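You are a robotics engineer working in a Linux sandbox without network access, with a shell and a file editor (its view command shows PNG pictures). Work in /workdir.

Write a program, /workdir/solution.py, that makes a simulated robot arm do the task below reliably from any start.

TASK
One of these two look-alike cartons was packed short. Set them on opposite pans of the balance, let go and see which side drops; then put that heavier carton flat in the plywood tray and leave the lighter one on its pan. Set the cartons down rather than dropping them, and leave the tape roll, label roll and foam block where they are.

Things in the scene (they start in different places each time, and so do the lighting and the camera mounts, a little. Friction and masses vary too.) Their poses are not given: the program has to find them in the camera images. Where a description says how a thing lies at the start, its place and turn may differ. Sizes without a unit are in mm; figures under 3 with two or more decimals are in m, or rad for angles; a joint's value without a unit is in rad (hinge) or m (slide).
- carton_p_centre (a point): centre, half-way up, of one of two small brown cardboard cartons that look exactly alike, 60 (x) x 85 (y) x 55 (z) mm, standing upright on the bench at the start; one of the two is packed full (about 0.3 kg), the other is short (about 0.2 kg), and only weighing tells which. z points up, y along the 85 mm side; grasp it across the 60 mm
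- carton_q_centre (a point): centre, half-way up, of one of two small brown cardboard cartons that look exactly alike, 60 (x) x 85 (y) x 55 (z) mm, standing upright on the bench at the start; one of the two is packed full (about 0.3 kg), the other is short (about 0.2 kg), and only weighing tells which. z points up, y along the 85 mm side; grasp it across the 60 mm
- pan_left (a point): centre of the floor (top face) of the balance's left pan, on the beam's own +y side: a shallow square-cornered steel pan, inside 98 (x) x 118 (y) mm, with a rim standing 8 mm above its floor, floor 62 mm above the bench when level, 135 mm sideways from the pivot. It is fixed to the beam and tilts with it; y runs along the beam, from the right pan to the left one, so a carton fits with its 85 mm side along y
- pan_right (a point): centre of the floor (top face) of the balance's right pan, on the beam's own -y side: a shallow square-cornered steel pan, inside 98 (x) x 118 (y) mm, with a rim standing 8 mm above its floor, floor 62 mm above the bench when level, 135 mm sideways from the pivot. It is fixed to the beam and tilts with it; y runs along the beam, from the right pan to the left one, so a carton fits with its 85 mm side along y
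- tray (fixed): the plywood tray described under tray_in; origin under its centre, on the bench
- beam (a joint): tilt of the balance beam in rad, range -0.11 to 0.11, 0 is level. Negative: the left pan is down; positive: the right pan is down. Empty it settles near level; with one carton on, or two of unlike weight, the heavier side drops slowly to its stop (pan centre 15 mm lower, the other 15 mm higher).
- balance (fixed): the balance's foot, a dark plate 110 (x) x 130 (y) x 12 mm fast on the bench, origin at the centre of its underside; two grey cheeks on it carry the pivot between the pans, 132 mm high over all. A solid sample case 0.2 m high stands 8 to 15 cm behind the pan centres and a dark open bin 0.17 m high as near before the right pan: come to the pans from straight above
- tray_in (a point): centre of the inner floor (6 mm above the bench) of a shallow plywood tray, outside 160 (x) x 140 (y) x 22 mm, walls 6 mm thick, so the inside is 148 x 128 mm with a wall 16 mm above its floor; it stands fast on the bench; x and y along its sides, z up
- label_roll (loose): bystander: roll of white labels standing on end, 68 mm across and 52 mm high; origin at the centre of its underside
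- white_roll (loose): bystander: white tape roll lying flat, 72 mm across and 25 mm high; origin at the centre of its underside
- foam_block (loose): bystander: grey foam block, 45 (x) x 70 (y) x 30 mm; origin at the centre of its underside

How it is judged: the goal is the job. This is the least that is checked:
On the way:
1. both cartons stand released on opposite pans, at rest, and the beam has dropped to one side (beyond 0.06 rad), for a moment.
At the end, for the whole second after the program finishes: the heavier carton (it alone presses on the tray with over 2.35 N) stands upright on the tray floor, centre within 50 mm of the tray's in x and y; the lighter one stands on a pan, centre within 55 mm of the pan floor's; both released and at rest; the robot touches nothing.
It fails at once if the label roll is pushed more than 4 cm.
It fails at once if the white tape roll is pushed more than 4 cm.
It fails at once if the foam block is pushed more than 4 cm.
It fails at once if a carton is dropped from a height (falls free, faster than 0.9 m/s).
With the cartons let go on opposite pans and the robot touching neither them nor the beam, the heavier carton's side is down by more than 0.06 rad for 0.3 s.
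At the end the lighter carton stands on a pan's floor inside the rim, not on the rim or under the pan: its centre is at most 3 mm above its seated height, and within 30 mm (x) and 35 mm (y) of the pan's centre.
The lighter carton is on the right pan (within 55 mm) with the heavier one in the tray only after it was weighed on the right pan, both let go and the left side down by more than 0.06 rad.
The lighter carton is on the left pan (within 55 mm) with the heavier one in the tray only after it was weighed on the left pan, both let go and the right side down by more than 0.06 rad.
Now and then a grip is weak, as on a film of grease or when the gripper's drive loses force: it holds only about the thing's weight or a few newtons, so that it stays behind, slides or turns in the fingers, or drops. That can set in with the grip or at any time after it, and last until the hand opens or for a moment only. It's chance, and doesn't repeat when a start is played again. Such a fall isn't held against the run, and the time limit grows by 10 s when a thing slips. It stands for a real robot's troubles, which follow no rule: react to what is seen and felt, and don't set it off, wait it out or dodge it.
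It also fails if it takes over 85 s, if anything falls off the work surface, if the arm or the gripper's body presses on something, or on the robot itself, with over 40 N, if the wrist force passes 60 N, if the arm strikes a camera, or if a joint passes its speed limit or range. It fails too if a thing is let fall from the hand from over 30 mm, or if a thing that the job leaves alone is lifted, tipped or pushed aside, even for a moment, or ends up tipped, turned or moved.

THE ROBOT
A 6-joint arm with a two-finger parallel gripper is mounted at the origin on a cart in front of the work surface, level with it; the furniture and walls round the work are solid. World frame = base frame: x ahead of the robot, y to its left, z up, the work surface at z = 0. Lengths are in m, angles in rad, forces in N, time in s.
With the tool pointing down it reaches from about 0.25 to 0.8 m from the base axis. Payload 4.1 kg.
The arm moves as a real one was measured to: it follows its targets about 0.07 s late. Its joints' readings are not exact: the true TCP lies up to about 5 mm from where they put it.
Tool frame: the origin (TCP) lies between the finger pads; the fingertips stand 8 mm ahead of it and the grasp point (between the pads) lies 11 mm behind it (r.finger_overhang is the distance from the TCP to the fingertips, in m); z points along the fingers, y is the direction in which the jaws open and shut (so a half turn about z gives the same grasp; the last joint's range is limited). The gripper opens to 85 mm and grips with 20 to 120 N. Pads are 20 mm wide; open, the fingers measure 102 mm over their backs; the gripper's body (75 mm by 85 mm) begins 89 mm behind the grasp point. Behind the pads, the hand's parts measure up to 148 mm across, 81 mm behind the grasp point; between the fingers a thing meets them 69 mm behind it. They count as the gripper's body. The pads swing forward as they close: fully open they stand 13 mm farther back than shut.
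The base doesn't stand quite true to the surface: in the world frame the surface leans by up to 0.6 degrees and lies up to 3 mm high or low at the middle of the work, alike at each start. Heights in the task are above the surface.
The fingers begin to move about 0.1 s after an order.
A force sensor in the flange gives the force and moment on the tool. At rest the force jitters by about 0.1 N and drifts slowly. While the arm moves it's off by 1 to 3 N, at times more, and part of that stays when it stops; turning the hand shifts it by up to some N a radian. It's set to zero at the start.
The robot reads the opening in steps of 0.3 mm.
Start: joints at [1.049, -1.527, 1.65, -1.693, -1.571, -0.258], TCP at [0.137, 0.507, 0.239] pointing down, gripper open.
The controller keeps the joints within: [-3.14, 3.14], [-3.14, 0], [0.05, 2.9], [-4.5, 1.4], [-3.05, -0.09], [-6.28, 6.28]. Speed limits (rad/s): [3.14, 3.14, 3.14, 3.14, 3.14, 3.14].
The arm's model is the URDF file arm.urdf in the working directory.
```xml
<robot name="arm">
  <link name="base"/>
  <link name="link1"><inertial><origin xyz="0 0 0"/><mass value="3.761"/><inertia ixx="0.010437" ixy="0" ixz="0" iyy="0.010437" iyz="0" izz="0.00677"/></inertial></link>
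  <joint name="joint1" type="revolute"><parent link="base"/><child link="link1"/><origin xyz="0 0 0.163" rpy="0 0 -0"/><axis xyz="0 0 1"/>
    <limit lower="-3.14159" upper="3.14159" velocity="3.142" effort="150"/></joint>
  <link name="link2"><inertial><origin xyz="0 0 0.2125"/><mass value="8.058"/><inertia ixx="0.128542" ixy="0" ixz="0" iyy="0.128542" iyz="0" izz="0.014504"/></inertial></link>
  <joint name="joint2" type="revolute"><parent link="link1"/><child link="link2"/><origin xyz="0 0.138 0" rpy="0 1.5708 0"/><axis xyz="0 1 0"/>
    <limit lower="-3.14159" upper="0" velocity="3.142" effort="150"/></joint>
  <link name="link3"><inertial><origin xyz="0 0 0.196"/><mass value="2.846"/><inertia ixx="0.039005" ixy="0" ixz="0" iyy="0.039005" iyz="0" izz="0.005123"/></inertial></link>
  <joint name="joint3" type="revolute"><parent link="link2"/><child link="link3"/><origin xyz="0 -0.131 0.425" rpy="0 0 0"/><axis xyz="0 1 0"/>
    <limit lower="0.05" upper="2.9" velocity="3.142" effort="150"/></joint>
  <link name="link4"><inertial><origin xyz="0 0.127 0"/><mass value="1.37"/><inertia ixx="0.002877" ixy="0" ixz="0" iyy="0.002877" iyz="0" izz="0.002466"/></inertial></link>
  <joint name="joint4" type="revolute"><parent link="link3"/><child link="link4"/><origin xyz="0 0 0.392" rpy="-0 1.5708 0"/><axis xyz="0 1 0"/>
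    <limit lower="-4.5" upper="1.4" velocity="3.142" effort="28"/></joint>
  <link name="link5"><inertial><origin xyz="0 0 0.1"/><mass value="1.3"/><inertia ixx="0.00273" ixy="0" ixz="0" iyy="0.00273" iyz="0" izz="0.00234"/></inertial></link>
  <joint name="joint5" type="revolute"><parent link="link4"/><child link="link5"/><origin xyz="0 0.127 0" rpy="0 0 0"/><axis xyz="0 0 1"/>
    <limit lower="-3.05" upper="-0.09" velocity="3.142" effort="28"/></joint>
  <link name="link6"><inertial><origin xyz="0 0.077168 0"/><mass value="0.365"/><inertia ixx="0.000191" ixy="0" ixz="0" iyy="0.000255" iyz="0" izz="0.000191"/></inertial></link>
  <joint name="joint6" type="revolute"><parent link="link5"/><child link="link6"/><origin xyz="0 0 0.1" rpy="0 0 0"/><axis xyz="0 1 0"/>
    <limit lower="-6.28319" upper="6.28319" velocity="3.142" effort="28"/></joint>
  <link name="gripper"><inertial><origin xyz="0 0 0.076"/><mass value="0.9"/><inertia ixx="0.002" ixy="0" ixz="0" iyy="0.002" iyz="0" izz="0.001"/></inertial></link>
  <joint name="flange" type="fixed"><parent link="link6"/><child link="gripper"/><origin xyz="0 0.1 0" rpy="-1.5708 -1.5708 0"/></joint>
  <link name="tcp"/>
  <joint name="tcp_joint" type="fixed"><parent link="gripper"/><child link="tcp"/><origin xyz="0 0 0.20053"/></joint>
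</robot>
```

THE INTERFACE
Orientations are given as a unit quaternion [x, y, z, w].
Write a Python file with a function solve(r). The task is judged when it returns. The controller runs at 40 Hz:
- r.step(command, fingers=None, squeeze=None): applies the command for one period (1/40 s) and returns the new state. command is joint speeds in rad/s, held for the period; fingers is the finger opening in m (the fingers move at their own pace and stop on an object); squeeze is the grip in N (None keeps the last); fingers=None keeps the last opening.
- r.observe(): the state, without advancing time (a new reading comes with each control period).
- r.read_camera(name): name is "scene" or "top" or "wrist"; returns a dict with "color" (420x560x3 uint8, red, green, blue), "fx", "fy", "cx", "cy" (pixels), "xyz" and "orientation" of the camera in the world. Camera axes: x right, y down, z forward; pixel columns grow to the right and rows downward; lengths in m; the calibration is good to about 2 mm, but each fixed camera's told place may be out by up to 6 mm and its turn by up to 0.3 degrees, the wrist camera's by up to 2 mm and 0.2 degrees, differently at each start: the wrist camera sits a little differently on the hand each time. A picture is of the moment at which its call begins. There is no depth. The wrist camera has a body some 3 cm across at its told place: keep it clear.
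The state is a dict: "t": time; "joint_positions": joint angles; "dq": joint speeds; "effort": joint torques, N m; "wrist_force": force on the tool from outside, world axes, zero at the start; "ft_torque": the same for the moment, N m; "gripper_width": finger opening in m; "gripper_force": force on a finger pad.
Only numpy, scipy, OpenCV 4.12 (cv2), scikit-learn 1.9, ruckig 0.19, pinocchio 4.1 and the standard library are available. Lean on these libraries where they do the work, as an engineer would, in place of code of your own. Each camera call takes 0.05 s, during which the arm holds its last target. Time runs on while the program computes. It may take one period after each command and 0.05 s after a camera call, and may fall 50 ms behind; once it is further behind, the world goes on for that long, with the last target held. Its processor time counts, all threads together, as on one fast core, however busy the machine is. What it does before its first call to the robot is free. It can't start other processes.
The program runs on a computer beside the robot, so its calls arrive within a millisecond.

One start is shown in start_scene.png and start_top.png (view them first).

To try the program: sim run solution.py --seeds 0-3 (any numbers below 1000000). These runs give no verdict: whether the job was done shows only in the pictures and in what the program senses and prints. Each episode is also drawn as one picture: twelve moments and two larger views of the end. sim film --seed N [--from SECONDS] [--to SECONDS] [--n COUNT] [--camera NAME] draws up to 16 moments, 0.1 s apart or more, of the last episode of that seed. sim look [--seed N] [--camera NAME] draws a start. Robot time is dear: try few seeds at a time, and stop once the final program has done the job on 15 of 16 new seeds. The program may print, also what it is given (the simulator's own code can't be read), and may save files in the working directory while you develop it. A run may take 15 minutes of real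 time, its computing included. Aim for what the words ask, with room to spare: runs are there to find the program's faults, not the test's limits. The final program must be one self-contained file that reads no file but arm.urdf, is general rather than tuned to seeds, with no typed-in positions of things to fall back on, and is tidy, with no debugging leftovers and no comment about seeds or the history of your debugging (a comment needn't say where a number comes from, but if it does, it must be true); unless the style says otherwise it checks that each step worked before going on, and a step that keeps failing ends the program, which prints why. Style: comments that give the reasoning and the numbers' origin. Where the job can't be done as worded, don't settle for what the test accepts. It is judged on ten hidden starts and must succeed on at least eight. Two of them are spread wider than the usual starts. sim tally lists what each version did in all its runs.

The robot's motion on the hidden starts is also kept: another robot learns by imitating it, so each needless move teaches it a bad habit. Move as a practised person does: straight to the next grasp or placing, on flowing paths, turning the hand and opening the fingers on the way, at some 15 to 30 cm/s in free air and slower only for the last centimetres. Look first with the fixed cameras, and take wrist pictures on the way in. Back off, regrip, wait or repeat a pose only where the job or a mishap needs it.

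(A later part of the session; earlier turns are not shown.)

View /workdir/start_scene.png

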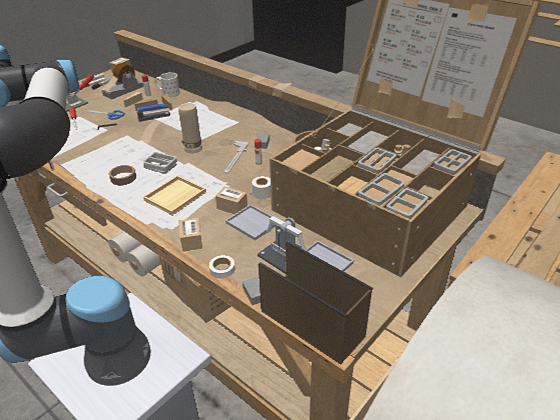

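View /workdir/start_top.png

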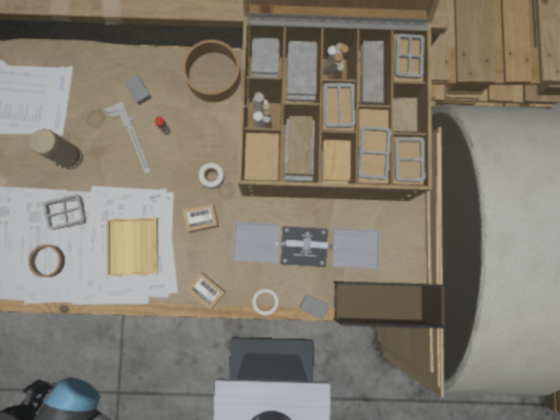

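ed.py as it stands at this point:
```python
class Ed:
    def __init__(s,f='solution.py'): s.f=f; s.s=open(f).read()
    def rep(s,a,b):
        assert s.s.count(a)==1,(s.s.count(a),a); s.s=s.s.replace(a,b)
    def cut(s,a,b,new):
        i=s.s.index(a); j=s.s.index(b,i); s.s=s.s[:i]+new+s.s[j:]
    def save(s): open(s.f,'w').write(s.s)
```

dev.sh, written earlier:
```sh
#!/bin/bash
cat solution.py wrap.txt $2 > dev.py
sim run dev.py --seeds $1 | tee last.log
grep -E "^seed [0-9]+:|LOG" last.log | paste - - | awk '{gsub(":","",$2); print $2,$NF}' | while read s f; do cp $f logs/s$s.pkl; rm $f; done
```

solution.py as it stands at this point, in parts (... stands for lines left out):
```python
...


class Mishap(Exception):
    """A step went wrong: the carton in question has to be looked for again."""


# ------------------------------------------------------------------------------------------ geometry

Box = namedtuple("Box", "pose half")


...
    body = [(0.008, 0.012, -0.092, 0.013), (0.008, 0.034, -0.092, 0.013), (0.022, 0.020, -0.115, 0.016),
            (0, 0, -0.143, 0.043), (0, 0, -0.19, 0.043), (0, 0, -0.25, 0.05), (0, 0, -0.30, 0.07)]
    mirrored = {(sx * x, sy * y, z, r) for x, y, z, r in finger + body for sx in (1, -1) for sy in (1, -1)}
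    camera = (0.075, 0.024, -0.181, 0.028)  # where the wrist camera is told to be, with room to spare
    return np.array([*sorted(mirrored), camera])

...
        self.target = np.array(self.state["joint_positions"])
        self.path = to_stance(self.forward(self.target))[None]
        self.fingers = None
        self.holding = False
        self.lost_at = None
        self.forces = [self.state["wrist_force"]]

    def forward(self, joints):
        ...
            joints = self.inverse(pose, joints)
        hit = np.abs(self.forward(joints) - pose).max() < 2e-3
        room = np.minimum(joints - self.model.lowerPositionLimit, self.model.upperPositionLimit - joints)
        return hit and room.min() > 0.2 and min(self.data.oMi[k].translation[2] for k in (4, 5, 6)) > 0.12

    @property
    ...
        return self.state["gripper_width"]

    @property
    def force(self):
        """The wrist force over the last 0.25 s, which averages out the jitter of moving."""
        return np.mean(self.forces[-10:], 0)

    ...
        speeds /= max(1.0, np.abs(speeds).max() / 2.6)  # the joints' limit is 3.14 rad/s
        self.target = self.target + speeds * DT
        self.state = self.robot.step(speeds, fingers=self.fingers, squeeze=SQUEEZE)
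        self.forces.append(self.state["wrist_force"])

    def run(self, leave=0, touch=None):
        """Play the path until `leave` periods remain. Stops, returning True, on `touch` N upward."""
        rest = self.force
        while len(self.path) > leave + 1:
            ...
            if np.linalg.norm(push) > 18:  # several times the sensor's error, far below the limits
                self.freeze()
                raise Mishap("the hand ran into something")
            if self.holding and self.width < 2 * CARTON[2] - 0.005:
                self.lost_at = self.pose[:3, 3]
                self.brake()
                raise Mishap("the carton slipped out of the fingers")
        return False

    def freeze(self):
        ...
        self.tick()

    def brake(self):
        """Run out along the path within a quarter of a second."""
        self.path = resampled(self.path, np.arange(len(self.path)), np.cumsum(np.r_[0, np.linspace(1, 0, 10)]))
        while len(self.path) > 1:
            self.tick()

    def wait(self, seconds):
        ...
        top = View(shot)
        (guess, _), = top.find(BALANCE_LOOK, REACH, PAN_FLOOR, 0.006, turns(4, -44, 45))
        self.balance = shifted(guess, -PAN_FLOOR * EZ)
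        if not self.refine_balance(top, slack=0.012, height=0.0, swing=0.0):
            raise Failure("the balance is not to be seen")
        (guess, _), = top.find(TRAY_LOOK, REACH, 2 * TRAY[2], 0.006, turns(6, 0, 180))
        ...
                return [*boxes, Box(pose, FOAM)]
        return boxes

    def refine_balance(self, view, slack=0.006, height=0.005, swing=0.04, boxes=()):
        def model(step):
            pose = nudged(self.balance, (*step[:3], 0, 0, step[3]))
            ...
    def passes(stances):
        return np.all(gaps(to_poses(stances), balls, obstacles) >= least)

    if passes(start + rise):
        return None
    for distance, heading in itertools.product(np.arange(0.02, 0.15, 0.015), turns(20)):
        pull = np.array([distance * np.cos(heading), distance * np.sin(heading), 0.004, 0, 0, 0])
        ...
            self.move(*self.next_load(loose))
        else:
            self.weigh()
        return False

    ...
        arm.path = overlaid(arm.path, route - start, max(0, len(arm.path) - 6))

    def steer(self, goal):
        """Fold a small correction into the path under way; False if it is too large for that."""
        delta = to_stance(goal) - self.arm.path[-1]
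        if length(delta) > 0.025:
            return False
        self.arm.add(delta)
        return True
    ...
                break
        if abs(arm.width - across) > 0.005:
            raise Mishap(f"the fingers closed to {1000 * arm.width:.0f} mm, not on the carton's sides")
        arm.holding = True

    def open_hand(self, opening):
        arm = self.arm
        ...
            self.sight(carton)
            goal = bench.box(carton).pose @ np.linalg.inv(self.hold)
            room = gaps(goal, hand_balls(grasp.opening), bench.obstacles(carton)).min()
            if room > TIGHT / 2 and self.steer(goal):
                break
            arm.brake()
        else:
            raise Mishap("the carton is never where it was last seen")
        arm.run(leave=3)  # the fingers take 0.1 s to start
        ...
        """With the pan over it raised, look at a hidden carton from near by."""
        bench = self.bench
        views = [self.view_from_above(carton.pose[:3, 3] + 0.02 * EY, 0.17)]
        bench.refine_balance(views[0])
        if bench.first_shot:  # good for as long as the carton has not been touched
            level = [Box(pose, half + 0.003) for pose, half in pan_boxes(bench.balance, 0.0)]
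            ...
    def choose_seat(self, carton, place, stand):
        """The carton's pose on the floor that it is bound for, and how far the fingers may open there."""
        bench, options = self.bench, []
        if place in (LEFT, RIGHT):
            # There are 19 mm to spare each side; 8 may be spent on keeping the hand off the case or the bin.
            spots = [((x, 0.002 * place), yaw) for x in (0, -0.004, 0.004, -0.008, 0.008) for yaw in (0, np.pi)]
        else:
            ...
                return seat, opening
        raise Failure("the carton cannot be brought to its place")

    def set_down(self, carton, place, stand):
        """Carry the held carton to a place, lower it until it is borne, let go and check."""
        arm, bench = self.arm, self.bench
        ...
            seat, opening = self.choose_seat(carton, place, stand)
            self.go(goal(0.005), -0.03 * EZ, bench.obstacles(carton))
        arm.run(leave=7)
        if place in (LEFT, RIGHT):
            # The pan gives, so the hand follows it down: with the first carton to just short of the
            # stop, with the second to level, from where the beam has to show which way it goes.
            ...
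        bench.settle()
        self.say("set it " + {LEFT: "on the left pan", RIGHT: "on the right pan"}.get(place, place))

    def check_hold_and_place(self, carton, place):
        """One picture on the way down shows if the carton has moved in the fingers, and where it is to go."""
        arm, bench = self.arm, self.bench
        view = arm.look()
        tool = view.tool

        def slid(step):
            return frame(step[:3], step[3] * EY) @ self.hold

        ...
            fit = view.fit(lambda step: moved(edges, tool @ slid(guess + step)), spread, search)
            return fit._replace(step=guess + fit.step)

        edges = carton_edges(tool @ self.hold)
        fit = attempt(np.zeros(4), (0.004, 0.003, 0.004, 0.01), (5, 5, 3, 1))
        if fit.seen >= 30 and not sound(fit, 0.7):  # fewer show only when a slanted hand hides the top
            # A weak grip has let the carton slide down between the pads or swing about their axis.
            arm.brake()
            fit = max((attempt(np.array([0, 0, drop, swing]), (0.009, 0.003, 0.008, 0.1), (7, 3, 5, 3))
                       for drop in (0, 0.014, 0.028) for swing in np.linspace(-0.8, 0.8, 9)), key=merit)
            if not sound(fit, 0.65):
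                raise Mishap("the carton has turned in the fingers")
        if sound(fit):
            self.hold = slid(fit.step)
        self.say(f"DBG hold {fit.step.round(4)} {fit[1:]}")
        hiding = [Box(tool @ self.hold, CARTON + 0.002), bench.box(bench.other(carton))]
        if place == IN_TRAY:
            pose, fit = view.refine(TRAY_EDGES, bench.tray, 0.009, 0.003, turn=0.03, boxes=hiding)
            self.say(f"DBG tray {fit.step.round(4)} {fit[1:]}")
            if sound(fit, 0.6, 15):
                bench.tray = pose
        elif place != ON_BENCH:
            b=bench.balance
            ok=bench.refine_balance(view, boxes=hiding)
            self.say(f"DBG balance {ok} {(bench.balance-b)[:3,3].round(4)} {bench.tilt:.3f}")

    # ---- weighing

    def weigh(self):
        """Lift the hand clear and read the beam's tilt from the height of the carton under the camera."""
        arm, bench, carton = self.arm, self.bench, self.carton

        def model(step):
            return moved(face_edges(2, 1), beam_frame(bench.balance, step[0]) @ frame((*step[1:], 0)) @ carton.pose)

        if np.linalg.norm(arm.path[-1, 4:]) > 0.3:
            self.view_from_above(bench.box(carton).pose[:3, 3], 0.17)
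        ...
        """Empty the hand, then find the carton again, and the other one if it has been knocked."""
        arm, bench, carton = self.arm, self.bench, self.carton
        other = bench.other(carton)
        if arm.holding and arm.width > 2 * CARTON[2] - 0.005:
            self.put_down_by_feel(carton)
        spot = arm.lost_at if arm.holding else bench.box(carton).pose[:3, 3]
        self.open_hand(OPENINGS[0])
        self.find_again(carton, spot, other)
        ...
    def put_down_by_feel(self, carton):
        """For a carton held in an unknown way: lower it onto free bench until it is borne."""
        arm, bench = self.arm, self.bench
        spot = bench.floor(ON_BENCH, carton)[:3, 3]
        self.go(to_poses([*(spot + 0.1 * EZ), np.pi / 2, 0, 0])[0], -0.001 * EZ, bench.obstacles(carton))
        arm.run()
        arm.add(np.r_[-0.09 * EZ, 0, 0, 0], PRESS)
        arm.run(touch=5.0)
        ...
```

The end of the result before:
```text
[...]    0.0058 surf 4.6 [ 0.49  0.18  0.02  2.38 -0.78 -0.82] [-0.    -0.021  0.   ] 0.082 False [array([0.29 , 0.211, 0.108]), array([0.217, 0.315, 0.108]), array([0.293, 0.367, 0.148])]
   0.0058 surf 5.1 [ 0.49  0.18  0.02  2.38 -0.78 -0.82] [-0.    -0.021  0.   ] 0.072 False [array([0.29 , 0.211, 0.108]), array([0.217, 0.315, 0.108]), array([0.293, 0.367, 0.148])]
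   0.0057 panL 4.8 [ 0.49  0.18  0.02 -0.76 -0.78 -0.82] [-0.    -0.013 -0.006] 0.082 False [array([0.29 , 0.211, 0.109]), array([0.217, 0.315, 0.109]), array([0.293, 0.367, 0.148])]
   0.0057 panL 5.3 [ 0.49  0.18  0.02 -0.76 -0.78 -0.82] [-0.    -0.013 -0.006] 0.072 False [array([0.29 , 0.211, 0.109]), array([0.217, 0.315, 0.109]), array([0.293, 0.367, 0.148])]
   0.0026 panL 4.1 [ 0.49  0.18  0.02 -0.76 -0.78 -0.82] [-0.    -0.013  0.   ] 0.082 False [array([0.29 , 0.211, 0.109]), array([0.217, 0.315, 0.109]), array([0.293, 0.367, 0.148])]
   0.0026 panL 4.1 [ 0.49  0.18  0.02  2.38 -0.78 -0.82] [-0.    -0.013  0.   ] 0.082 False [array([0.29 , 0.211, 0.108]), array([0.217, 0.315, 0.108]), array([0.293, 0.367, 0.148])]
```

```bash
cd /workdir; python3 - <<'E'
from ed import Ed
e=Ed()
e.rep("for k in (4, 5, 6)) > 0.12","for k in (4, 5, 6)) > 0.095")
e.rep("camera = (0.075, 0.024, -0.181, 0.028)","camera = (0.075, 0.024, -0.181, 0.032)")
e.rep("TRIES = 4","TRIES = 5")
e.rep('''has to be looked for again."""
''','''has to be looked for again."""


class WeakGrip(Exception):
    """The force on the pads has given way, but the carton is still between them."""
''')
e.cut("            if self.holding and self.width <","        return False",'''            if self.holding and not self.has_carton:
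                self.brake()
                raise Mishap("the carton slipped out of the fingers")
            pad = self.state["gripper_force"] / SQUEEZE
            if self.holding and self.firm and pad < 0.5 and not touch:
                self.firm = False
                self.brake()
                raise WeakGrip
            self.firm |= pad > 0.8
''')
e.rep('''    @property
    def force(self):''','''    @property
    def has_carton(self):
        return self.holding and self.width > 2 * CARTON.min() - 0.005

    @property
    def force(self):''')
e.rep("        self.holding = False\n        self.lost_at = None\n","        self.holding = self.firm = False\n        self.last_held_at = None\n")
e.rep('''        self.forces.append(self.state["wrist_force"])
''','''        self.forces.append(self.state["wrist_force"])
        if self.has_carton:
            self.last_held_at = self.path[0, :3]
''')
e.rep("        arm.holding = True\n","        arm.holding = arm.firm = True\n        arm.tick()\n")
e.rep("if arm.holding and arm.width > 2 * CARTON[2] - 0.005:","if arm.has_carton:")
e.rep("spot = arm.lost_at if","spot = arm.last_held_at if")
e.cut("    def set_down(self","        if place in (LEFT, RIGHT):\n            # The pan gives",'''    def seat_goal(self, place, seat, above):
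        """The hand's pose with the held carton a little above its seat."""
        return self.bench.floor(place, self.carton) @ frame(above * EZ) @ seat @ np.linalg.inv(self.hold)

    def carry(self, carton, place, stand):
        """Take the held carton to just above its place. Returns the seat and the opening to let go with."""
        arm, bench = self.arm, self.bench
        origin = arm.path[-1]
        pull = way_out(origin, self.balls(), bench.obstacles(carton), pan_boxes(bench.balance, bench.tilt))
        if pull.any():
            self.say(f"DBG pull {pull}")
            arm.add(pull, 0.15)
        bench.settle()
        for _ in range(TRIES):
            try:
                seat, opening = self.choose_seat(carton, place, stand)
                self.go(self.seat_goal(place, seat, 0.005), -0.055 * EZ, bench.obstacles(carton))
                arm.run(leave=22)
                view = arm.look()
                if self.check_hold(view) and self.check_place(view, place, seat):
                    arm.run(leave=7)
                    return seat, opening
            except WeakGrip:
                aside = np.linalg.norm(np.linspace(origin, origin + pull, 15)[:, :2] - arm.path[-1, :2], axis=1).min()
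                rise = arm.path[-1, 2] - origin[2]
                if aside < 0.012 and rise < 0.05:  # barely off the surface: put it back for a fresh grip
                    arm.add(np.r_[-rise * EZ, 0, 0, 0], 0.1)
                    arm.run(touch=6.0)
                    carton.pose = arm.pose @ self.hold
                    self.open_hand(OPENINGS[1])
                    raise Mishap("the grip was weak") from None
                self.say("the grip is weak")
                self.check_hold(arm.look())
        raise Mishap("the carton keeps shifting in the fingers")

    def set_down(self, carton, place, stand):
        """Carry the held carton to a place, lower it until it is borne, let go and check."""
        arm, bench = self.arm, self.bench
        seat, opening = self.carry(carton, place, stand)

        def goal(above):
            return self.seat_goal(place, seat, above)

''')
e.rep("    if passes(start + rise):\n        return None","    if passes(start + rise):\n        return np.zeros(6)")
e.cut("    def check_hold_and_place","        def slid(step)",'''    def check_hold(self, view):
        """See how the carton lies in the fingers. If it has shifted, stop the arm and return False."""
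        arm, tool = self.arm, view.tool

''')
e.cut("        edges = carton_edges(tool @ self.hold)\n        fit = attempt","    # ---- weighing",'''        edges = carton_edges(tool @ self.hold)
        fit = attempt(np.zeros(4), (0.004, 0.003, 0.004, 0.01), (5, 5, 3, 1))
        self.say(f"DBG hold {fit.step.round(4)} {fit[1:]}")
        if fit.seen < 30:  # a slanted hand hides the carton's top from its own camera
            return True
        unmoved = sound(fit, 0.7)
        if not unmoved:  # a weak grip lets it slide down between the pads, or swing about their axis
            arm.brake()
            fit = max((attempt(np.array([0, 0, drop, swing]), (0.009, 0.003, 0.008, 0.1), (7, 3, 5, 3))
                       for drop in (0, 0.014, 0.028) for swing in np.linspace(-0.8, 0.8, 9)), key=merit)
            self.say(f"DBG hold2 {fit.step.round(4)} {fit[1:]}")
            if not (sound(fit, 0.65) and arm.has_carton):
                raise Mishap("the carton is no longer where it was in the fingers")
        self.hold = slid(fit.step)
        return unmoved

    def check_place(self, view, place, seat):
        """Aim by what shows of the tray or the balance. If that takes a new route, stop and return False."""
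        bench = self.bench
        hiding = [Box(view.tool @ self.hold, CARTON + 0.002), bench.box(bench.other(self.carton))]
        if place == IN_TRAY:
            pose, fit = view.refine(TRAY_EDGES, bench.tray, 0.009, 0.003, turn=0.03, boxes=hiding)
            self.say(f"DBG tray {fit.step.round(4)} {fit[1:]}")
            if sound(fit, 0.6, 15):
                bench.tray = pose
        elif place != ON_BENCH:
            b=bench.balance
            ok=bench.refine_balance(view, swing=0.002 if abs(bench.tilt) > 0.1 else 0.015, boxes=hiding)
            self.say(f"DBG balance {ok} {(bench.balance-b)[:3,3].round(4)} {bench.tilt:.3f}")
        return self.steer(self.seat_goal(place, seat, 0.005))

''')
e.rep('''        """Fold a small correction into the path under way; False if it is too large for that."""
        delta = to_stance(goal) - self.arm.path[-1]
        if length(delta) > 0.025:
            return False''','''        """Fold a small correction into the path under way. For a large one, stop and return False."""
        delta = to_stance(goal) - self.arm.path[-1]
        if length(delta) > 0.025:
            self.arm.brake()
            return False''')
e.rep('''            if room > TIGHT / 2 and self.steer(goal):
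                break
            arm.brake()
''','''            if room < TIGHT / 2:
                arm.brake()
            elif self.steer(goal):
                break
''')
e.rep('''        """Run out along the path within a quarter of a second."""
''','''        """Run out along the path within a quarter of a second."""
        if len(self.path) == 1:
            return
''')
e.rep("bench.refine_balance(views[0])","bench.refine_balance(views[0], swing=0.002)")
e.rep("height=0.005, swing=0.04, boxes=()):","height=0.005, swing=0.0, boxes=()):")
e.rep("height=0.0, swing=0.0):","height=0.0):")
e.rep("bench.refine_balance(views[0], swing=0.002)","bench.refine_balance(views[0])")
e.rep('''        spot = bench.floor(ON_BENCH, carton)[:3, 3]
''','''        spot = bench.floor(ON_BENCH, carton)[:3, 3]
        arm.holding = False  # nothing more can be done for it if it slips now
''')
e.save()
E
sed -i 's/^S.Job.check_hold_and_place=.*/S.Job.check_hold=S.Job.check_place=lambda *a:True/' mock.py
cat > drop.txt <<'E'
def HOOK(log, fingers, squeeze, S={'n':0,'was':False,'t':0,'fired':0}):
    import os
    if not log: return fingers, squeeze
    hold = log[-1][2]['gripper_force']>20
    if hold and not S['was']: S['n']+=1; S['t']=len(log)
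    S['was']=hold
    if 'plan' not in S: S['plan']=PLAN(); print('PLAN',S['plan'])
    if not S['fired'] and hold and S['n']==S['plan'][0] and len(log)-S['t']>=S['plan'][1]: S['fired']=len(log)
    if S['fired'] and len(log)-S['fired']<5: return 0.063, squeeze
    return fingers, squeeze
def PLAN():
    import random
    return random.choice([(1,random.randint(25,50)),(2,random.randint(35,95)),(2,random.randint(50,95)),(3,random.randint(25,70))])
E
./dev.sh 30 | cut -c1-170; ./dev.sh 60-63 drop.txt | cut -c1-170
```

```text
seed 30: ran (29.21 s, 1.58 s of it while the program computed)
  peaks (forces smoothed over 0.04 s; joint_speed as a share of its limit): {'wrist_N': 10.17, 'joint_speed': 0.63}
  printed:
    DBG tucked 40038.625
      0.0 s  DBG grasp 1.31 [ 0.635  0.228  0.022  2.748 -0.     0.   ] 0.082
      3.3 s  DBG sight [ 0.0142  0.0067 -0.0031 -0.     -0.      0.025 ] (99, 111) [0.581 0.258 0.126]
      4.2 s  grasped a carton
      4.2 s  DBG seat 0.98 [ 0.     -0.002   0.0275] 0.082 [ 0.536 -0.122  0.081  1.788  0.     0.   ]
      6.2 s  DBG hold [ 0.0023 -0.      0.0001 -0.0046] (100, 101)
      6.2 s  DBG balance True [-0.0043 -0.007  -0.0021] -0.009
      7.3 s  DBG touch False [-0.0001 -0.0003  0.0022]
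      7.5 s  DBG released [ 0.0001 -0.0005 -0.0002 -0.006  -0.0201  0.0009] (115, 116) [-0.0001 -0.0026  0.0295]
      7.5 s  set it on the right pan
    DBG tucked 528153.06
      9.6 s  DBG uncover Fit(step=array([-5.61308342e-04,  1.92690924e-03,  2.63457143e-07, -7.91939994e-08,
           -4.22237041e-08, -2.42198014e-02]), good=39, seen=41) [0.50142471 0.16610779 0.02230112] -2.303834612632515
      9.6 s  DBG grasp 10.17 [ 0.485  0.183  0.023 -0.757 -0.779 -0.824] 0.082
     12.7 s  DBG sight [-0.0019  0.0034 -0.0013 -0.     -0.     -0.0096] (35, 47) [0.426 0.238 0.062]
     13.6 s  grasped a carton
     13.6 s  DBG pull [0.04       0.06928203 0.004      0.         0.         0.        ]
     13.6 s  DBG seat 0.86 [0.     0.002  0.0275] 0.082 [ 0.467  0.161  0.102 -1.351 -1.    -0.223]
     15.6 s  DBG hold [ 0.0014 -0.      0.0012  0.0032] (128, 128)
     15.6 s  DBG balance True [-0.0006  0.0021 -0.0022] 0.110
     16.6 s  DBG touch False [-0.     -0.      0.0003]
     16.9 s  DBG released [-0.0001  0.0001 -0.0042 -0.0435 -0.0024 -0.0038] (120, 128) [-0.0002  0.0021  0.0236]
     16.9 s  set it on the left pan
     20.0 s  DBG confirm top [ 0.0053  0.0022 -0.     -0.      0.     -0.0152] (128, 128)
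     20.0 s  DBG weigh [-0.0851  0.0012 -0.0033] (124, 126)
     20.4 s  DBG weigh [-0.0851  0.0011 -0.0033] (124, 126)
     20.4 s  the left pan is down (-0.085 rad)
     20.4 s  DBG grasp 0.25 [ 0.471  0.137  0.062  1.794 -0.107 -0.025] 0.082
     20.9 s  DBG sight [-0.0006  0.0105 -0.0001 -0.      0.      0.0136] (69, 128) [0.463 0.129 0.158]
     21.1 s  DBG sight [-0.0006  0.0104 -0.0001 -0.      0.      0.0105] (65, 128) [0.47  0.137 0.144]
     21.4 s  mishap: the carton is not where it was expected
     21.4 s  DBG stayed [ 0.001   0.0007  0.0032 -0.0033 -0.0011  0.0069] (75, 128)
    DBG fallen 128
     23.0 s  found it again [[-0.974  0.225 -0.033  0.473]
     [-0.228 -0.957  0.182  0.134]
     [ 0.009  0.185  0.983  0.069]]
     23.0 s  DBG confirm top [ 0.0005  0.0029 -0.     -0.      0.     -0.0236] (128, 128)
     23.0 s  DBG grasp 0.25 [ 0.474  0.133  0.064  1.801 -0.099 -0.023] 0.082
     23.7 s  DBG sight [ 0.0003  0.0017 -0.0018 -0.     -0.      0.0029] (127, 128) [0.462 0.132 0.208]
     24.7 s  grasped a carton
     24.7 s  DBG seat 0.15 [0.     0.     0.0275] 0.082 [ 0.483  0.401  0.025  1.692 -0.    -0.   ]
     26.2 s  DBG hold [-0.0006 -0.     -0.0043 -0.0056] (91, 99)
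     26.2 s  DBG tray [-0.0058  0.0012 -0.001  -0.     -0.      0.0121] (50, 50)
     26.9 s  DBG touch True [-0.     -0.0001  0.0006]
     27.2 s  DBG released [-0.0003 -0.0009 -0.0004 -0.0075 -0.0149  0.0016] (92, 114) [-0.0004 -0.0009  0.0276]
     27.2 s  set it in the tray
     27.9 s  DBG confirm top [ 0.0004  0.0041 -0.      0.      0.     -0.0241] (128, 128)
     27.9 s  done
    LOG logs/1799218417926883812.pkl
seed 30 drawn, picture: /workdir/pics/film_72_30.png
1 run
seed 60: ran (21.39 s, 0.24 s of it while the program computed)
  peaks (forces smoothed over 0.04 s; joint_speed as a share of its limit): {'wrist_N': 11.6, 'joint_speed': 0.38}
  printed:
      0.0 s  DBG grasp 0.61 [ 0.409  0.166  0.022  0.832 -0.    -0.   ] 0.082
    PLAN (1, 31)
      2.0 s  DBG sight [ 0.001   0.0019  0.0001  0.     -0.      0.0064] (81, 105) [0.371 0.213 0.13 ]
      2.9 s  grasped a carton
      2.9 s  DBG seat 0.74 [0.     0.002  0.0275] 0.082 [ 0.545 -0.045  0.084  1.574  0.     0.   ]
      3.7 s  the grip is weak
      3.7 s  DBG hold [0.     0.0012 0.0002 0.0003] (46, 105)
      3.7 s  DBG hold2 [-0.0017  0.0011  0.0091  0.0165] (97, 109)
      3.7 s  DBG seat 0.62 [0.     0.002  0.0275] 0.082 [ 0.543 -0.043  0.093  1.574 -0.016 -0.   ]
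      4.9 s  DBG hold [ 0.0002  0.0001 -0.0002 -0.0002] (110, 116)
      4.9 s  DBG balance True [-0.0005 -0.0031  0.0002] -0.001
      5.9 s  DBG touch False [-0.0002  0.0005  0.0021]
      6.1 s  DBG released [ 0.0003 -0.0005 -0.0044 -0.0063 -0.0206  0.0007] (120, 128) [0.0001 0.0022 0.0252]
      6.1 s  set it on the left pan
      6.1 s  DBG grasp 0.20 [ 0.509  0.234  0.022  1.778 -0.     0.   ] 0.082
      7.6 s  DBG sight [-0.0044  0.0037 -0.0042 -0.     -0.      0.0087] (87, 90) [0.516 0.172 0.117]
      8.5 s  grasped a carton
      8.5 s  DBG seat 0.23 [ 0.     -0.002   0.0275] 0.082 [ 5.460e-01 -3.250e-01  1.000e-01  1.583e+00 -1.100e-01 -1.000e-03]
     11.2 s  DBG hold [-0.0005  0.0012 -0.0009 -0.0024] (93, 105)
     11.2 s  DBG balance True [-0.0019 -0.0031 -0.0026] -0.110
     12.2 s  DBG touch False [-0.0001 -0.      0.0002]
     12.5 s  DBG released [ 0.0007  0.0009 -0.0033  0.0175 -0.0375  0.0026] (97, 116) [ 0.0006 -0.0011  0.0243]
     12.5 s  set it on the right pan
     13.2 s  DBG confirm top [ 0.0048  0.002   0.     -0.      0.     -0.0147] (128, 128)
     13.2 s  DBG weigh [ 1.113e-01 -4.000e-04  1.000e-04] (117, 128)
     13.5 s  DBG weigh [ 1.121e-01 -4.000e-04  1.000e-04] (118, 128)
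     13.5 s  the right pan is down (+0.112 rad)
     13.5 s  DBG grasp 0.03 [ 5.450e-01 -3.210e-01  6.700e-02  1.585e+00  1.100e-01  1.000e-03] 0.082
     14.1 s  DBG sight [-0.0003  0.0001 -0.0005 -0.     -0.     -0.0025] (125, 128) [ 0.545 -0.321  0.157]
     15.0 s  grasped a carton
     15.0 s  DBG seat 0.19 [0.     0.     0.0275] 0.082 [ 0.483  0.431  0.028  1.428 -0.     0.   ]
     18.4 s  DBG hold [-0.0002  0.0011  0.0005 -0.005 ] (80, 105)
     18.4 s  DBG tray [-0.0047  0.0051 -0.0039  0.     -0.      0.0092] (56, 56)
     19.1 s  DBG touch True [-0.0001 -0.0001  0.0007]
     19.3 s  DBG released [-0.0005 -0.0007 -0.0004 -0.0093 -0.0131  0.0009] (84, 116) [0.0005 0.0009 0.0278]
     19.3 s  set it in the tray
     20.0 s  DBG confirm top [ 0.0039  0.0021 -0.     -0.      0.     -0.0097] (128, 128)
     20.0 s  done
    LOG logs/1799218545080029731.pkl
seed 61: ran (13.41 s, 0.63 s of it while the program computed)
  peaks (forces smoothed over 0.04 s; joint_speed as a share of its limit): {'wrist_N': 11.65, 'joint_speed': 0.31}
  printed:
      0.0 s  DBG grasp 0.19 [ 0.405  0.225  0.022  1.631 -0.     0.   ] 0.082
    PLAN (2, 64)
      1.8 s  DBG sight [-0.0015  0.0035 -0.0038 -0.     -0.      0.0263] (94, 96) [0.364 0.269 0.132]
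      2.7 s  grasped a carton
      2.7 s  DBG seat 0.11 [0.     0.002  0.0275] 0.082 [ 0.495 -0.002  0.081  1.763  0.     0.   ]
      4.3 s  DBG hold [-0.001  -0.001  -0.0001 -0.0035] (95, 103)
      4.3 s  DBG balance True [ 0.0036 -0.0023  0.0006] -0.001
      5.3 s  DBG touch False [-0.0002  0.0004  0.0022]
      5.5 s  DBG released [-0.      0.0002 -0.0011 -0.0105 -0.0247  0.0054] (114, 114) [-0.0001  0.0025  0.0287]
      5.5 s  set it on the left pan
      5.5 s  DBG grasp 0.45 [ 0.52   0.242  0.019  2.123 -0.    -0.   ] 0.082
      6.9 s  DBG sight [ 0.0002 -0.      0.0001 -0.     -0.      0.0208] (117, 117) [0.515 0.181 0.112]
      7.8 s  grasped a carton
      7.8 s  DBG seat 0.39 [ 0.     -0.002   0.0275] 0.082 [ 0.553 -0.275  0.096  1.772 -0.108 -0.022]
      9.7 s  the grip is weak
      9.7 s  DBG hold [-0.0029 -0.0011 -0.0007  0.0007] (4, 72)
      9.7 s  DBG hold2 [ 7.000e-04 -1.200e-03  1.180e-02  8.027e-01] (9, 65)
      9.7 s  mishap: the carton is no longer where it was in the fingers
     10.1 s  DBG stayed [0. 0. 0. 0. 0. 0.] (0, 0)
    DBG fallen 54
     11.6 s  found it again [[-0.96   0.23  -0.16   0.62 ]
     [ 0.229  0.973  0.03  -0.09 ]
     [ 0.162 -0.008 -0.987  0.029]]
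     11.6 s  DBG confirm top [-0.0017  0.0037 -0.     -0.      0.     -0.0201] (128, 128)
    giving up: there is no room to grasp the carton
    LOG logs/1799218492209907939.pkl
seed 62: ran (50.66 s, 1.86 s of it while the program computed)
  peaks (forces smoothed over 0.04 s; joint_speed as a share of its limit): {'wrist_N': 24.95, 'joint_speed': 0.62}
  printed:
      0.0 s  DBG grasp 0.13 [ 0.446  0.104  0.022  1.523 -0.    -0.   ] 0.082
    PLAN (3, 47)
      2.2 s  DBG sight [ 0.0104  0.0019 -0.0023 -0.      0.      0.0115] (95, 96) [0.409 0.153 0.127]
      3.2 s  grasped a carton
      3.2 s  DBG seat 0.03 [0.     0.002  0.0275] 0.082 [ 0.583  0.067  0.082  1.561  0.    -0.   ]
      4.3 s  DBG hold [-0.0009 -0.0005  0.0002 -0.0037] (98, 100)
      4.3 s  DBG balance True [ 0.0015 -0.0011  0.0035] 0.004
      5.3 s  DBG touch False [-0.0002  0.0004  0.0021]
      5.5 s  DBG released [-0.0002 -0.0008 -0.0045 -0.0067 -0.0179  0.0019] (128, 128) [-0.0004  0.0019  0.0251]
      5.5 s  set it on the left pan
      5.5 s  DBG grasp 0.34 [ 0.639  0.246  0.02   1.915 -0.     0.   ] 0.082
      6.7 s  DBG sight [-0.      0.0028  0.0004 -0.      0.      0.0211] (118, 118) [0.608 0.19  0.116]
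      7.6 s  grasped a carton
      7.6 s  DBG seat 0.38 [ 0.     -0.002   0.0275] 0.082 [ 0.583 -0.211  0.101  1.57  -0.11   0.   ]
      9.9 s  DBG hold [-0.0008 -0.0005 -0.     -0.0037] (99, 100)
      9.9 s  DBG balance True [-0.0011 -0.0023 -0.0011] -0.110
     10.9 s  DBG touch False [-0.0001 -0.      0.0002]
     11.2 s  DBG released [ 0.0002  0.0008 -0.0048  0.0156 -0.0227  0.0049] (116, 116) [ 0.0001 -0.0012  0.0229]
     11.2 s  set it on the right pan
     11.8 s  DBG confirm top [ 0.0023  0.0025 -0.     -0.      0.     -0.0188] (128, 128)
     11.8 s  DBG weigh [1.153e-01 1.000e-04 8.000e-04] (124, 128)
     12.2 s  DBG weigh [0.1163 0.0002 0.0007] (120, 128)
     12.2 s  the right pan is down (+0.116 rad)
     12.2 s  DBG grasp 0.03 [ 0.582 -0.207  0.07   1.575  0.11  -0.   ] 0.082
     12.8 s  DBG sight [ 0.0002  0.0005 -0.002  -0.     -0.     -0.0026] (128, 128) [ 0.582 -0.207  0.159]
     13.7 s  grasped a carton
     13.7 s  DBG seat 0.11 [0.     0.     0.0275] 0.082 [ 0.471  0.431  0.026  1.542 -0.     0.   ]
     15.2 s  the grip is weak
     15.2 s  DBG hold [ 0.0005  0.0009 -0.0007 -0.0002] (7, 79)
     15.2 s  DBG hold2 [0.0059 0.002  0.0334 0.7258] (17, 76)
     15.2 s  mishap: the carton is no longer where it was in the fingers
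     15.7 s  DBG stayed [0. 0. 0. 0. 0. 0.] (0, 0)
    DBG fallen 48
     17.0 s  found it again [[ 0.011 -0.423 -0.906  0.42 ]
     [ 0.003  0.906 -0.423  0.051]
     [ 1.     0.002  0.012  0.024]]
     17.0 s  DBG confirm top [ 0.0015 -0.0083 -0.      0.      0.     -0.0264] (20, 128)
     17.0 s  DBG confirm scene [-0.0081 -0.0033 -0.     -0.      0.     -0.0256] (127, 128)
     17.0 s  DBG grasp 4.85 [ 0.421  0.05   0.038  2.011 -0.556 -0.248] 0.082
     18.4 s  DBG sight [ 0.0004  0.0017  0.0036 -0.     -0.     -0.0022] (56, 56) [0.434 0.074 0.156]
     19.3 s  grasped a carton
     19.3 s  DBG pull [0.035 0.    0.004 0.    0.    0.   ]
     19.3 s  DBG seat 1.60 [0.     0.     0.0425] 0.082 [ 0.481  0.22   0.039  1.571  0.96  -0.   ]
     21.5 s  DBG hold [-0.0009 -0.0003  0.0003 -0.001 ] (30, 46)
     21.8 s  DBG hold2 [-0.0017 -0.0003 -0.0016 -0.0322] (32, 46)
     21.8 s  DBG seat 0.03 [0.     0.     0.0425] 0.082 [ 0.481  0.222  0.04   1.571  0.992 -0.   ]
     21.9 s  DBG hold [ 0.0001 -0.      0.0001 -0.0002] (31, 46)
     22.1 s  DBG hold2 [ 0.0006 -0.0001  0.0016  0.021 ] (32, 46)
     22.1 s  DBG seat 0.00 [0.     0.     0.0425] 0.082 [ 0.482  0.221  0.04   1.571  0.971 -0.   ]
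     22.2 s  DBG hold [ 0.0001  0.0001 -0.0004 -0.0009] (31, 46)
     22.5 s  DBG hold2 [-0.0011  0.0001 -0.003  -0.0453] (31, 46)
     22.5 s  DBG seat 0.04 [0.     0.     0.0425] 0.082 [ 0.482  0.224  0.039  1.571  1.016 -0.   ]
     22.6 s  DBG hold [0.0001 0.     0.     0.001 ] (32, 46)
     22.8 s  DBG hold2 [0.0004 0.     0.0007 0.0139] (32, 46)
     22.8 s  DBG seat 0.00 [0.     0.     0.0425] 0.082 [ 0.481  0.223  0.039  1.571  1.003 -0.   ]
     22.9 s  DBG hold [ 0.     -0.      0.      0.0002] (31, 46)
     23.2 s  DBG hold2 [-0.0006 -0.     -0.0012 -0.0212] (32, 46)
     23.2 s  mishap: the carton keeps shifting in the fingers
     26.0 s  DBG stayed [ 0.01    0.0011  0.001  -0.0002  0.0005  0.1539] (10, 56)
    DBG fallen 46
     27.7 s  found it again [[ 0.919 -0.006  0.394  0.493]
     [-0.001 -1.    -0.012  0.269]
     [ 0.394  0.011 -0.919  0.03 ]]
     27.7 s  DBG confirm top [-0.0005  0.0017 -0.     -0.      0.     -0.031 ] (128, 128)
     27.7 s  DBG grasp 4.13 [ 0.491  0.27   0.034  1.696  0.613 -0.355] 0.082
     28.9 s  DBG sight [ 0.0012 -0.0012 -0.0093  0.     -0.      0.0056] (45, 58) [0.461 0.224 0.158]
     30.3 s  mishap: the fingers closed to 66 mm, not on the carton's sides
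     30.5 s  DBG stayed [ 0.0089  0.0027  0.0005 -0.0024  0.0009 -0.0009] (33, 58)
    DBG fallen 46
     32.3 s  found it again [[ 0.931  0.01   0.366  0.5  ]
     [ 0.032 -0.998 -0.053  0.271]
     [ 0.365  0.061 -0.929  0.027]]
     32.3 s  DBG confirm top [-0.0006  0.0014 -0.     -0.      0.     -0.0296] (128, 128)
     32.3 s  DBG grasp 3.99 [ 0.498  0.272  0.031  1.71   0.569 -0.316] 0.082
     33.4 s  DBG sight [ 0.001  -0.0013 -0.0057  0.     -0.     -0.    ] (41, 58) [0.472 0.237 0.158]
     34.7 s  grasped a carton
     34.7 s  DBG seat 1.46 [0.     0.     0.0425] 0.082 [ 0.48   0.239  0.039  2.094 -0.831 -0.48 ]
     34.9 s  mishap: the hand ran into something
     37.9 s  DBG stayed [ 0.0099 -0.0102  0.0018  0.0001  0.0045  0.0889] (6, 46)
    DBG fallen 44
     39.7 s  found it again [[ 0.928 -0.071  0.365  0.478]
     [-0.037 -0.994 -0.099  0.216]
     [ 0.37   0.078 -0.926  0.028]]
     39.7 s  DBG confirm top [-0.0009  0.0014 -0.     -0.      0.     -0.0292] (127, 128)
     39.7 s  DBG grasp 3.88 [ 0.477  0.218  0.032  1.634  0.525 -0.364] 0.082
     40.8 s  DBG sight [ 0.0005 -0.0014 -0.0057  0.     -0.      0.0006] (42, 58) [0.451 0.191 0.157]
     42.1 s  grasped a carton
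     42.1 s  DBG seat 1.44 [0.     0.     0.0425] 0.082 [ 0.48   0.239  0.039  2.094 -0.831 -0.48 ]
     42.3 s  mishap: the hand ran into something
     45.1 s  DBG stayed [ 0.0085  0.001   0.0002 -0.0003  0.0033  0.1031] (3, 46)
    DBG fallen 44
     46.8 s  found it again [[-0.91   0.199 -0.362  0.482]
     [ 0.214  0.977 -0.002  0.204]
     [ 0.354 -0.079 -0.932  0.03 ]]
     46.8 s  DBG confirm top [-0.0007  0.0014 -0.     -0.      0.     -0.0305] (127, 128)
     46.8 s  DBG grasp 3.66 [0.479 0.204 0.022 1.275 0.429 0.255] 0.082
     48.0 s  DBG sight [-0.0034 -0.      0.0002 -0.     -0.      0.0187] (35, 58) [0.488 0.185 0.153]
     49.4 s  mishap: the fingers closed to 65 mm, not on the carton's sides
    giving up: too many mishaps, the last being that the fingers closed to 65 mm, not on the carton's sides
    LOG logs/1799218744648155304.pkl
seed 63: ran (34.45 s, 0.53 s of it while the program computed)
  peaks (forces smoothed over 0.04 s; joint_speed as a share of its limit): {'wrist_N': 19.67, 'joint_speed': 0.36}
  printed:
      0.0 s  DBG grasp 0.13 [ 0.533  0.193  0.022  1.327 -0.     0.   ] 0.082
    PLAN (1, 37)
      2.5 s  DBG sight [ 0.0102  0.0099 -0.0035  0.      0.      0.0093] (94, 103) [0.486 0.231 0.127]
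      3.4 s  grasped a carton
      3.4 s  DBG seat 0.20 [0.     0.002  0.0275] 0.082 [ 0.558 -0.03   0.081  1.533 -0.     0.   ]
      4.6 s  the grip is weak
      4.6 s  DBG hold [ 0.0004 -0.0008  0.0033  0.0004] (10, 77)
      4.6 s  DBG hold2 [-0.01    0.0012  0.0154  0.2721] (26, 67)
      4.6 s  mishap: the carton is no longer where it was in the fingers
      5.1 s  DBG stayed [0. 0. 0. 0. 0. 0.] (0, 37)
    DBG fallen 128
      6.6 s  found it again [[ 0.992  0.075  0.106  0.55 ]
     [-0.077  0.997  0.013  0.072]
     [-0.105 -0.021  0.994  0.024]]
      6.6 s  DBG confirm top [-0.     0.     0.     0.    -0.     0.005] (128, 128)
      6.6 s  DBG grasp 0.72 [ 0.689  0.221  0.019  0.853  0.    -0.   ] 0.082
      7.9 s  DBG sight [-0.001   0.0017  0.0005 -0.      0.      0.0155] (128, 128) [0.649 0.191 0.142]
      8.8 s  grasped a carton
      8.8 s  DBG seat 0.68 [0.     0.002  0.0275] 0.082 [ 0.56  -0.031  0.079  1.546 -0.     0.   ]
     10.6 s  DBG hold [-0.0022 -0.0012 -0.      0.0009] (100, 103)
     10.6 s  DBG balance True [-0.0019 -0.002   0.0001] -0.001
     11.5 s  DBG touch True [0.0001 0.0007 0.0034]
     11.8 s  DBG released [ 0.      0.0008  0.0003 -0.0117 -0.0235  0.0053] (114, 115) [0.     0.0031 0.0313]
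     11.8 s  set it on the left pan
     11.8 s  DBG grasp 0.09 [ 0.549  0.072  0.019  1.495 -0.013  0.106] 0.082
     12.6 s  DBG sight [-0.0026 -0.0006 -0.0025 -0.     -0.      0.0042] (87, 98) [0.555 0.013 0.116]
     13.5 s  grasped a carton
     13.5 s  DBG seat 0.15 [ 0.     -0.002   0.0275] 0.082 [ 0.551 -0.309  0.094  1.547 -0.11   0.003]
     15.7 s  DBG hold [-0.001  -0.0029  0.0002  0.0003] (74, 109)
     15.9 s  DBG hold2 [-0.0008 -0.003   0.0006  0.0077] (84, 122)
     15.9 s  DBG seat 0.01 [ 0.     -0.002   0.0275] 0.082 [ 0.554 -0.308  0.095  1.547 -0.118  0.003]
     16.0 s  DBG hold [-0.      0.     -0.0001 -0.0005] (60, 110)
     16.2 s  DBG hold2 [-0.0016 -0.0003  0.001  -0.0308] (60, 110)
     16.2 s  mishap: the carton is no longer where it was in the fingers
     21.5 s  DBG stayed [ 0.0024  0.0015  0.0012 -0.012  -0.0143  0.0015] (113, 115)
     21.5 s  DBG confirm top [ 0.0006  0.0034  0.     -0.      0.     -0.0133] (128, 128)
     21.5 s  DBG grasp 0.00 [ 0.528  0.182  0.02   1.572 -0.004 -0.015] 0.082
     21.7 s  DBG sight [ 0.     -0.     -0.     -0.     -0.     -0.0003] (112, 116) [0.529 0.182 0.02 ]
     22.1 s  grasped a carton
     22.1 s  DBG seat 0.11 [ 0.     -0.002   0.0275] 0.082 [ 0.551 -0.309  0.094  1.547 -0.11   0.003]
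     24.6 s  DBG hold [ 0.0001 -0.0011  0.0003  0.0008] (97, 103)
     24.6 s  DBG balance True [-0.0027 -0.0001  0.0001] -0.110
     25.5 s  DBG touch False [0.0002 0.     0.0006]
     25.8 s  DBG released [ 0.0005 -0.0015  0.0114 -0.0544 -0.035  -0.0002] (97, 98) [ 0.0008 -0.0034  0.0395]
     25.8 s  set it on the right pan
     26.5 s  DBG confirm top [ 0.0024  0.0035 -0.     -0.      0.     -0.0085] (128, 128)
     26.5 s  DBG weigh [-0.1264 -0.0008 -0.0017] (116, 128)
     26.8 s  DBG weigh [-0.1287 -0.0007 -0.0018] (116, 128)
     26.8 s  the left pan is down (-0.129 rad)
     26.8 s  DBG grasp 0.04 [ 0.556 -0.037  0.064  1.546 -0.11   0.003] 0.082
     28.2 s  DBG sight [ 0.0011  0.002   0.002  -0.     -0.      0.0045] (90, 90) [ 0.554 -0.098  0.163]
     29.2 s  grasped a carton
     29.2 s  DBG seat 0.22 [0.     0.     0.0275] 0.082 [ 0.495  0.429  0.025  1.36  -0.     0.   ]
     31.5 s  DBG hold [-0.0011 -0.0012 -0.0002 -0.0032] (97, 103)
     31.5 s  DBG tray [-0.0023  0.0016 -0.0005  0.     -0.      0.0136] (54, 54)
     32.1 s  DBG touch True [-0.0001 -0.0002  0.0007]
     32.4 s  DBG released [-0.0004 -0.0005 -0.0001 -0.0072 -0.012   0.0006] (102, 116) [0.0004 0.0008 0.0281]
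     32.4 s  set it in the tray
     33.1 s  DBG confirm top [ 0.0004  0.0032 -0.     -0.      0.     -0.0045] (128, 128)
     33.1 s  done
    LOG logs/1799218613618828408.pkl
seed 60 drawn, picture: /workdir/pics/film_76_60.png
seed 61 drawn, picture: /workdir/pics/film_76_61.png
seed 62 drawn, picture: /workdir/pics/film_76_62.png
seed 63 drawn, picture: /workdir/pics/film_76_63.png
4 run
```

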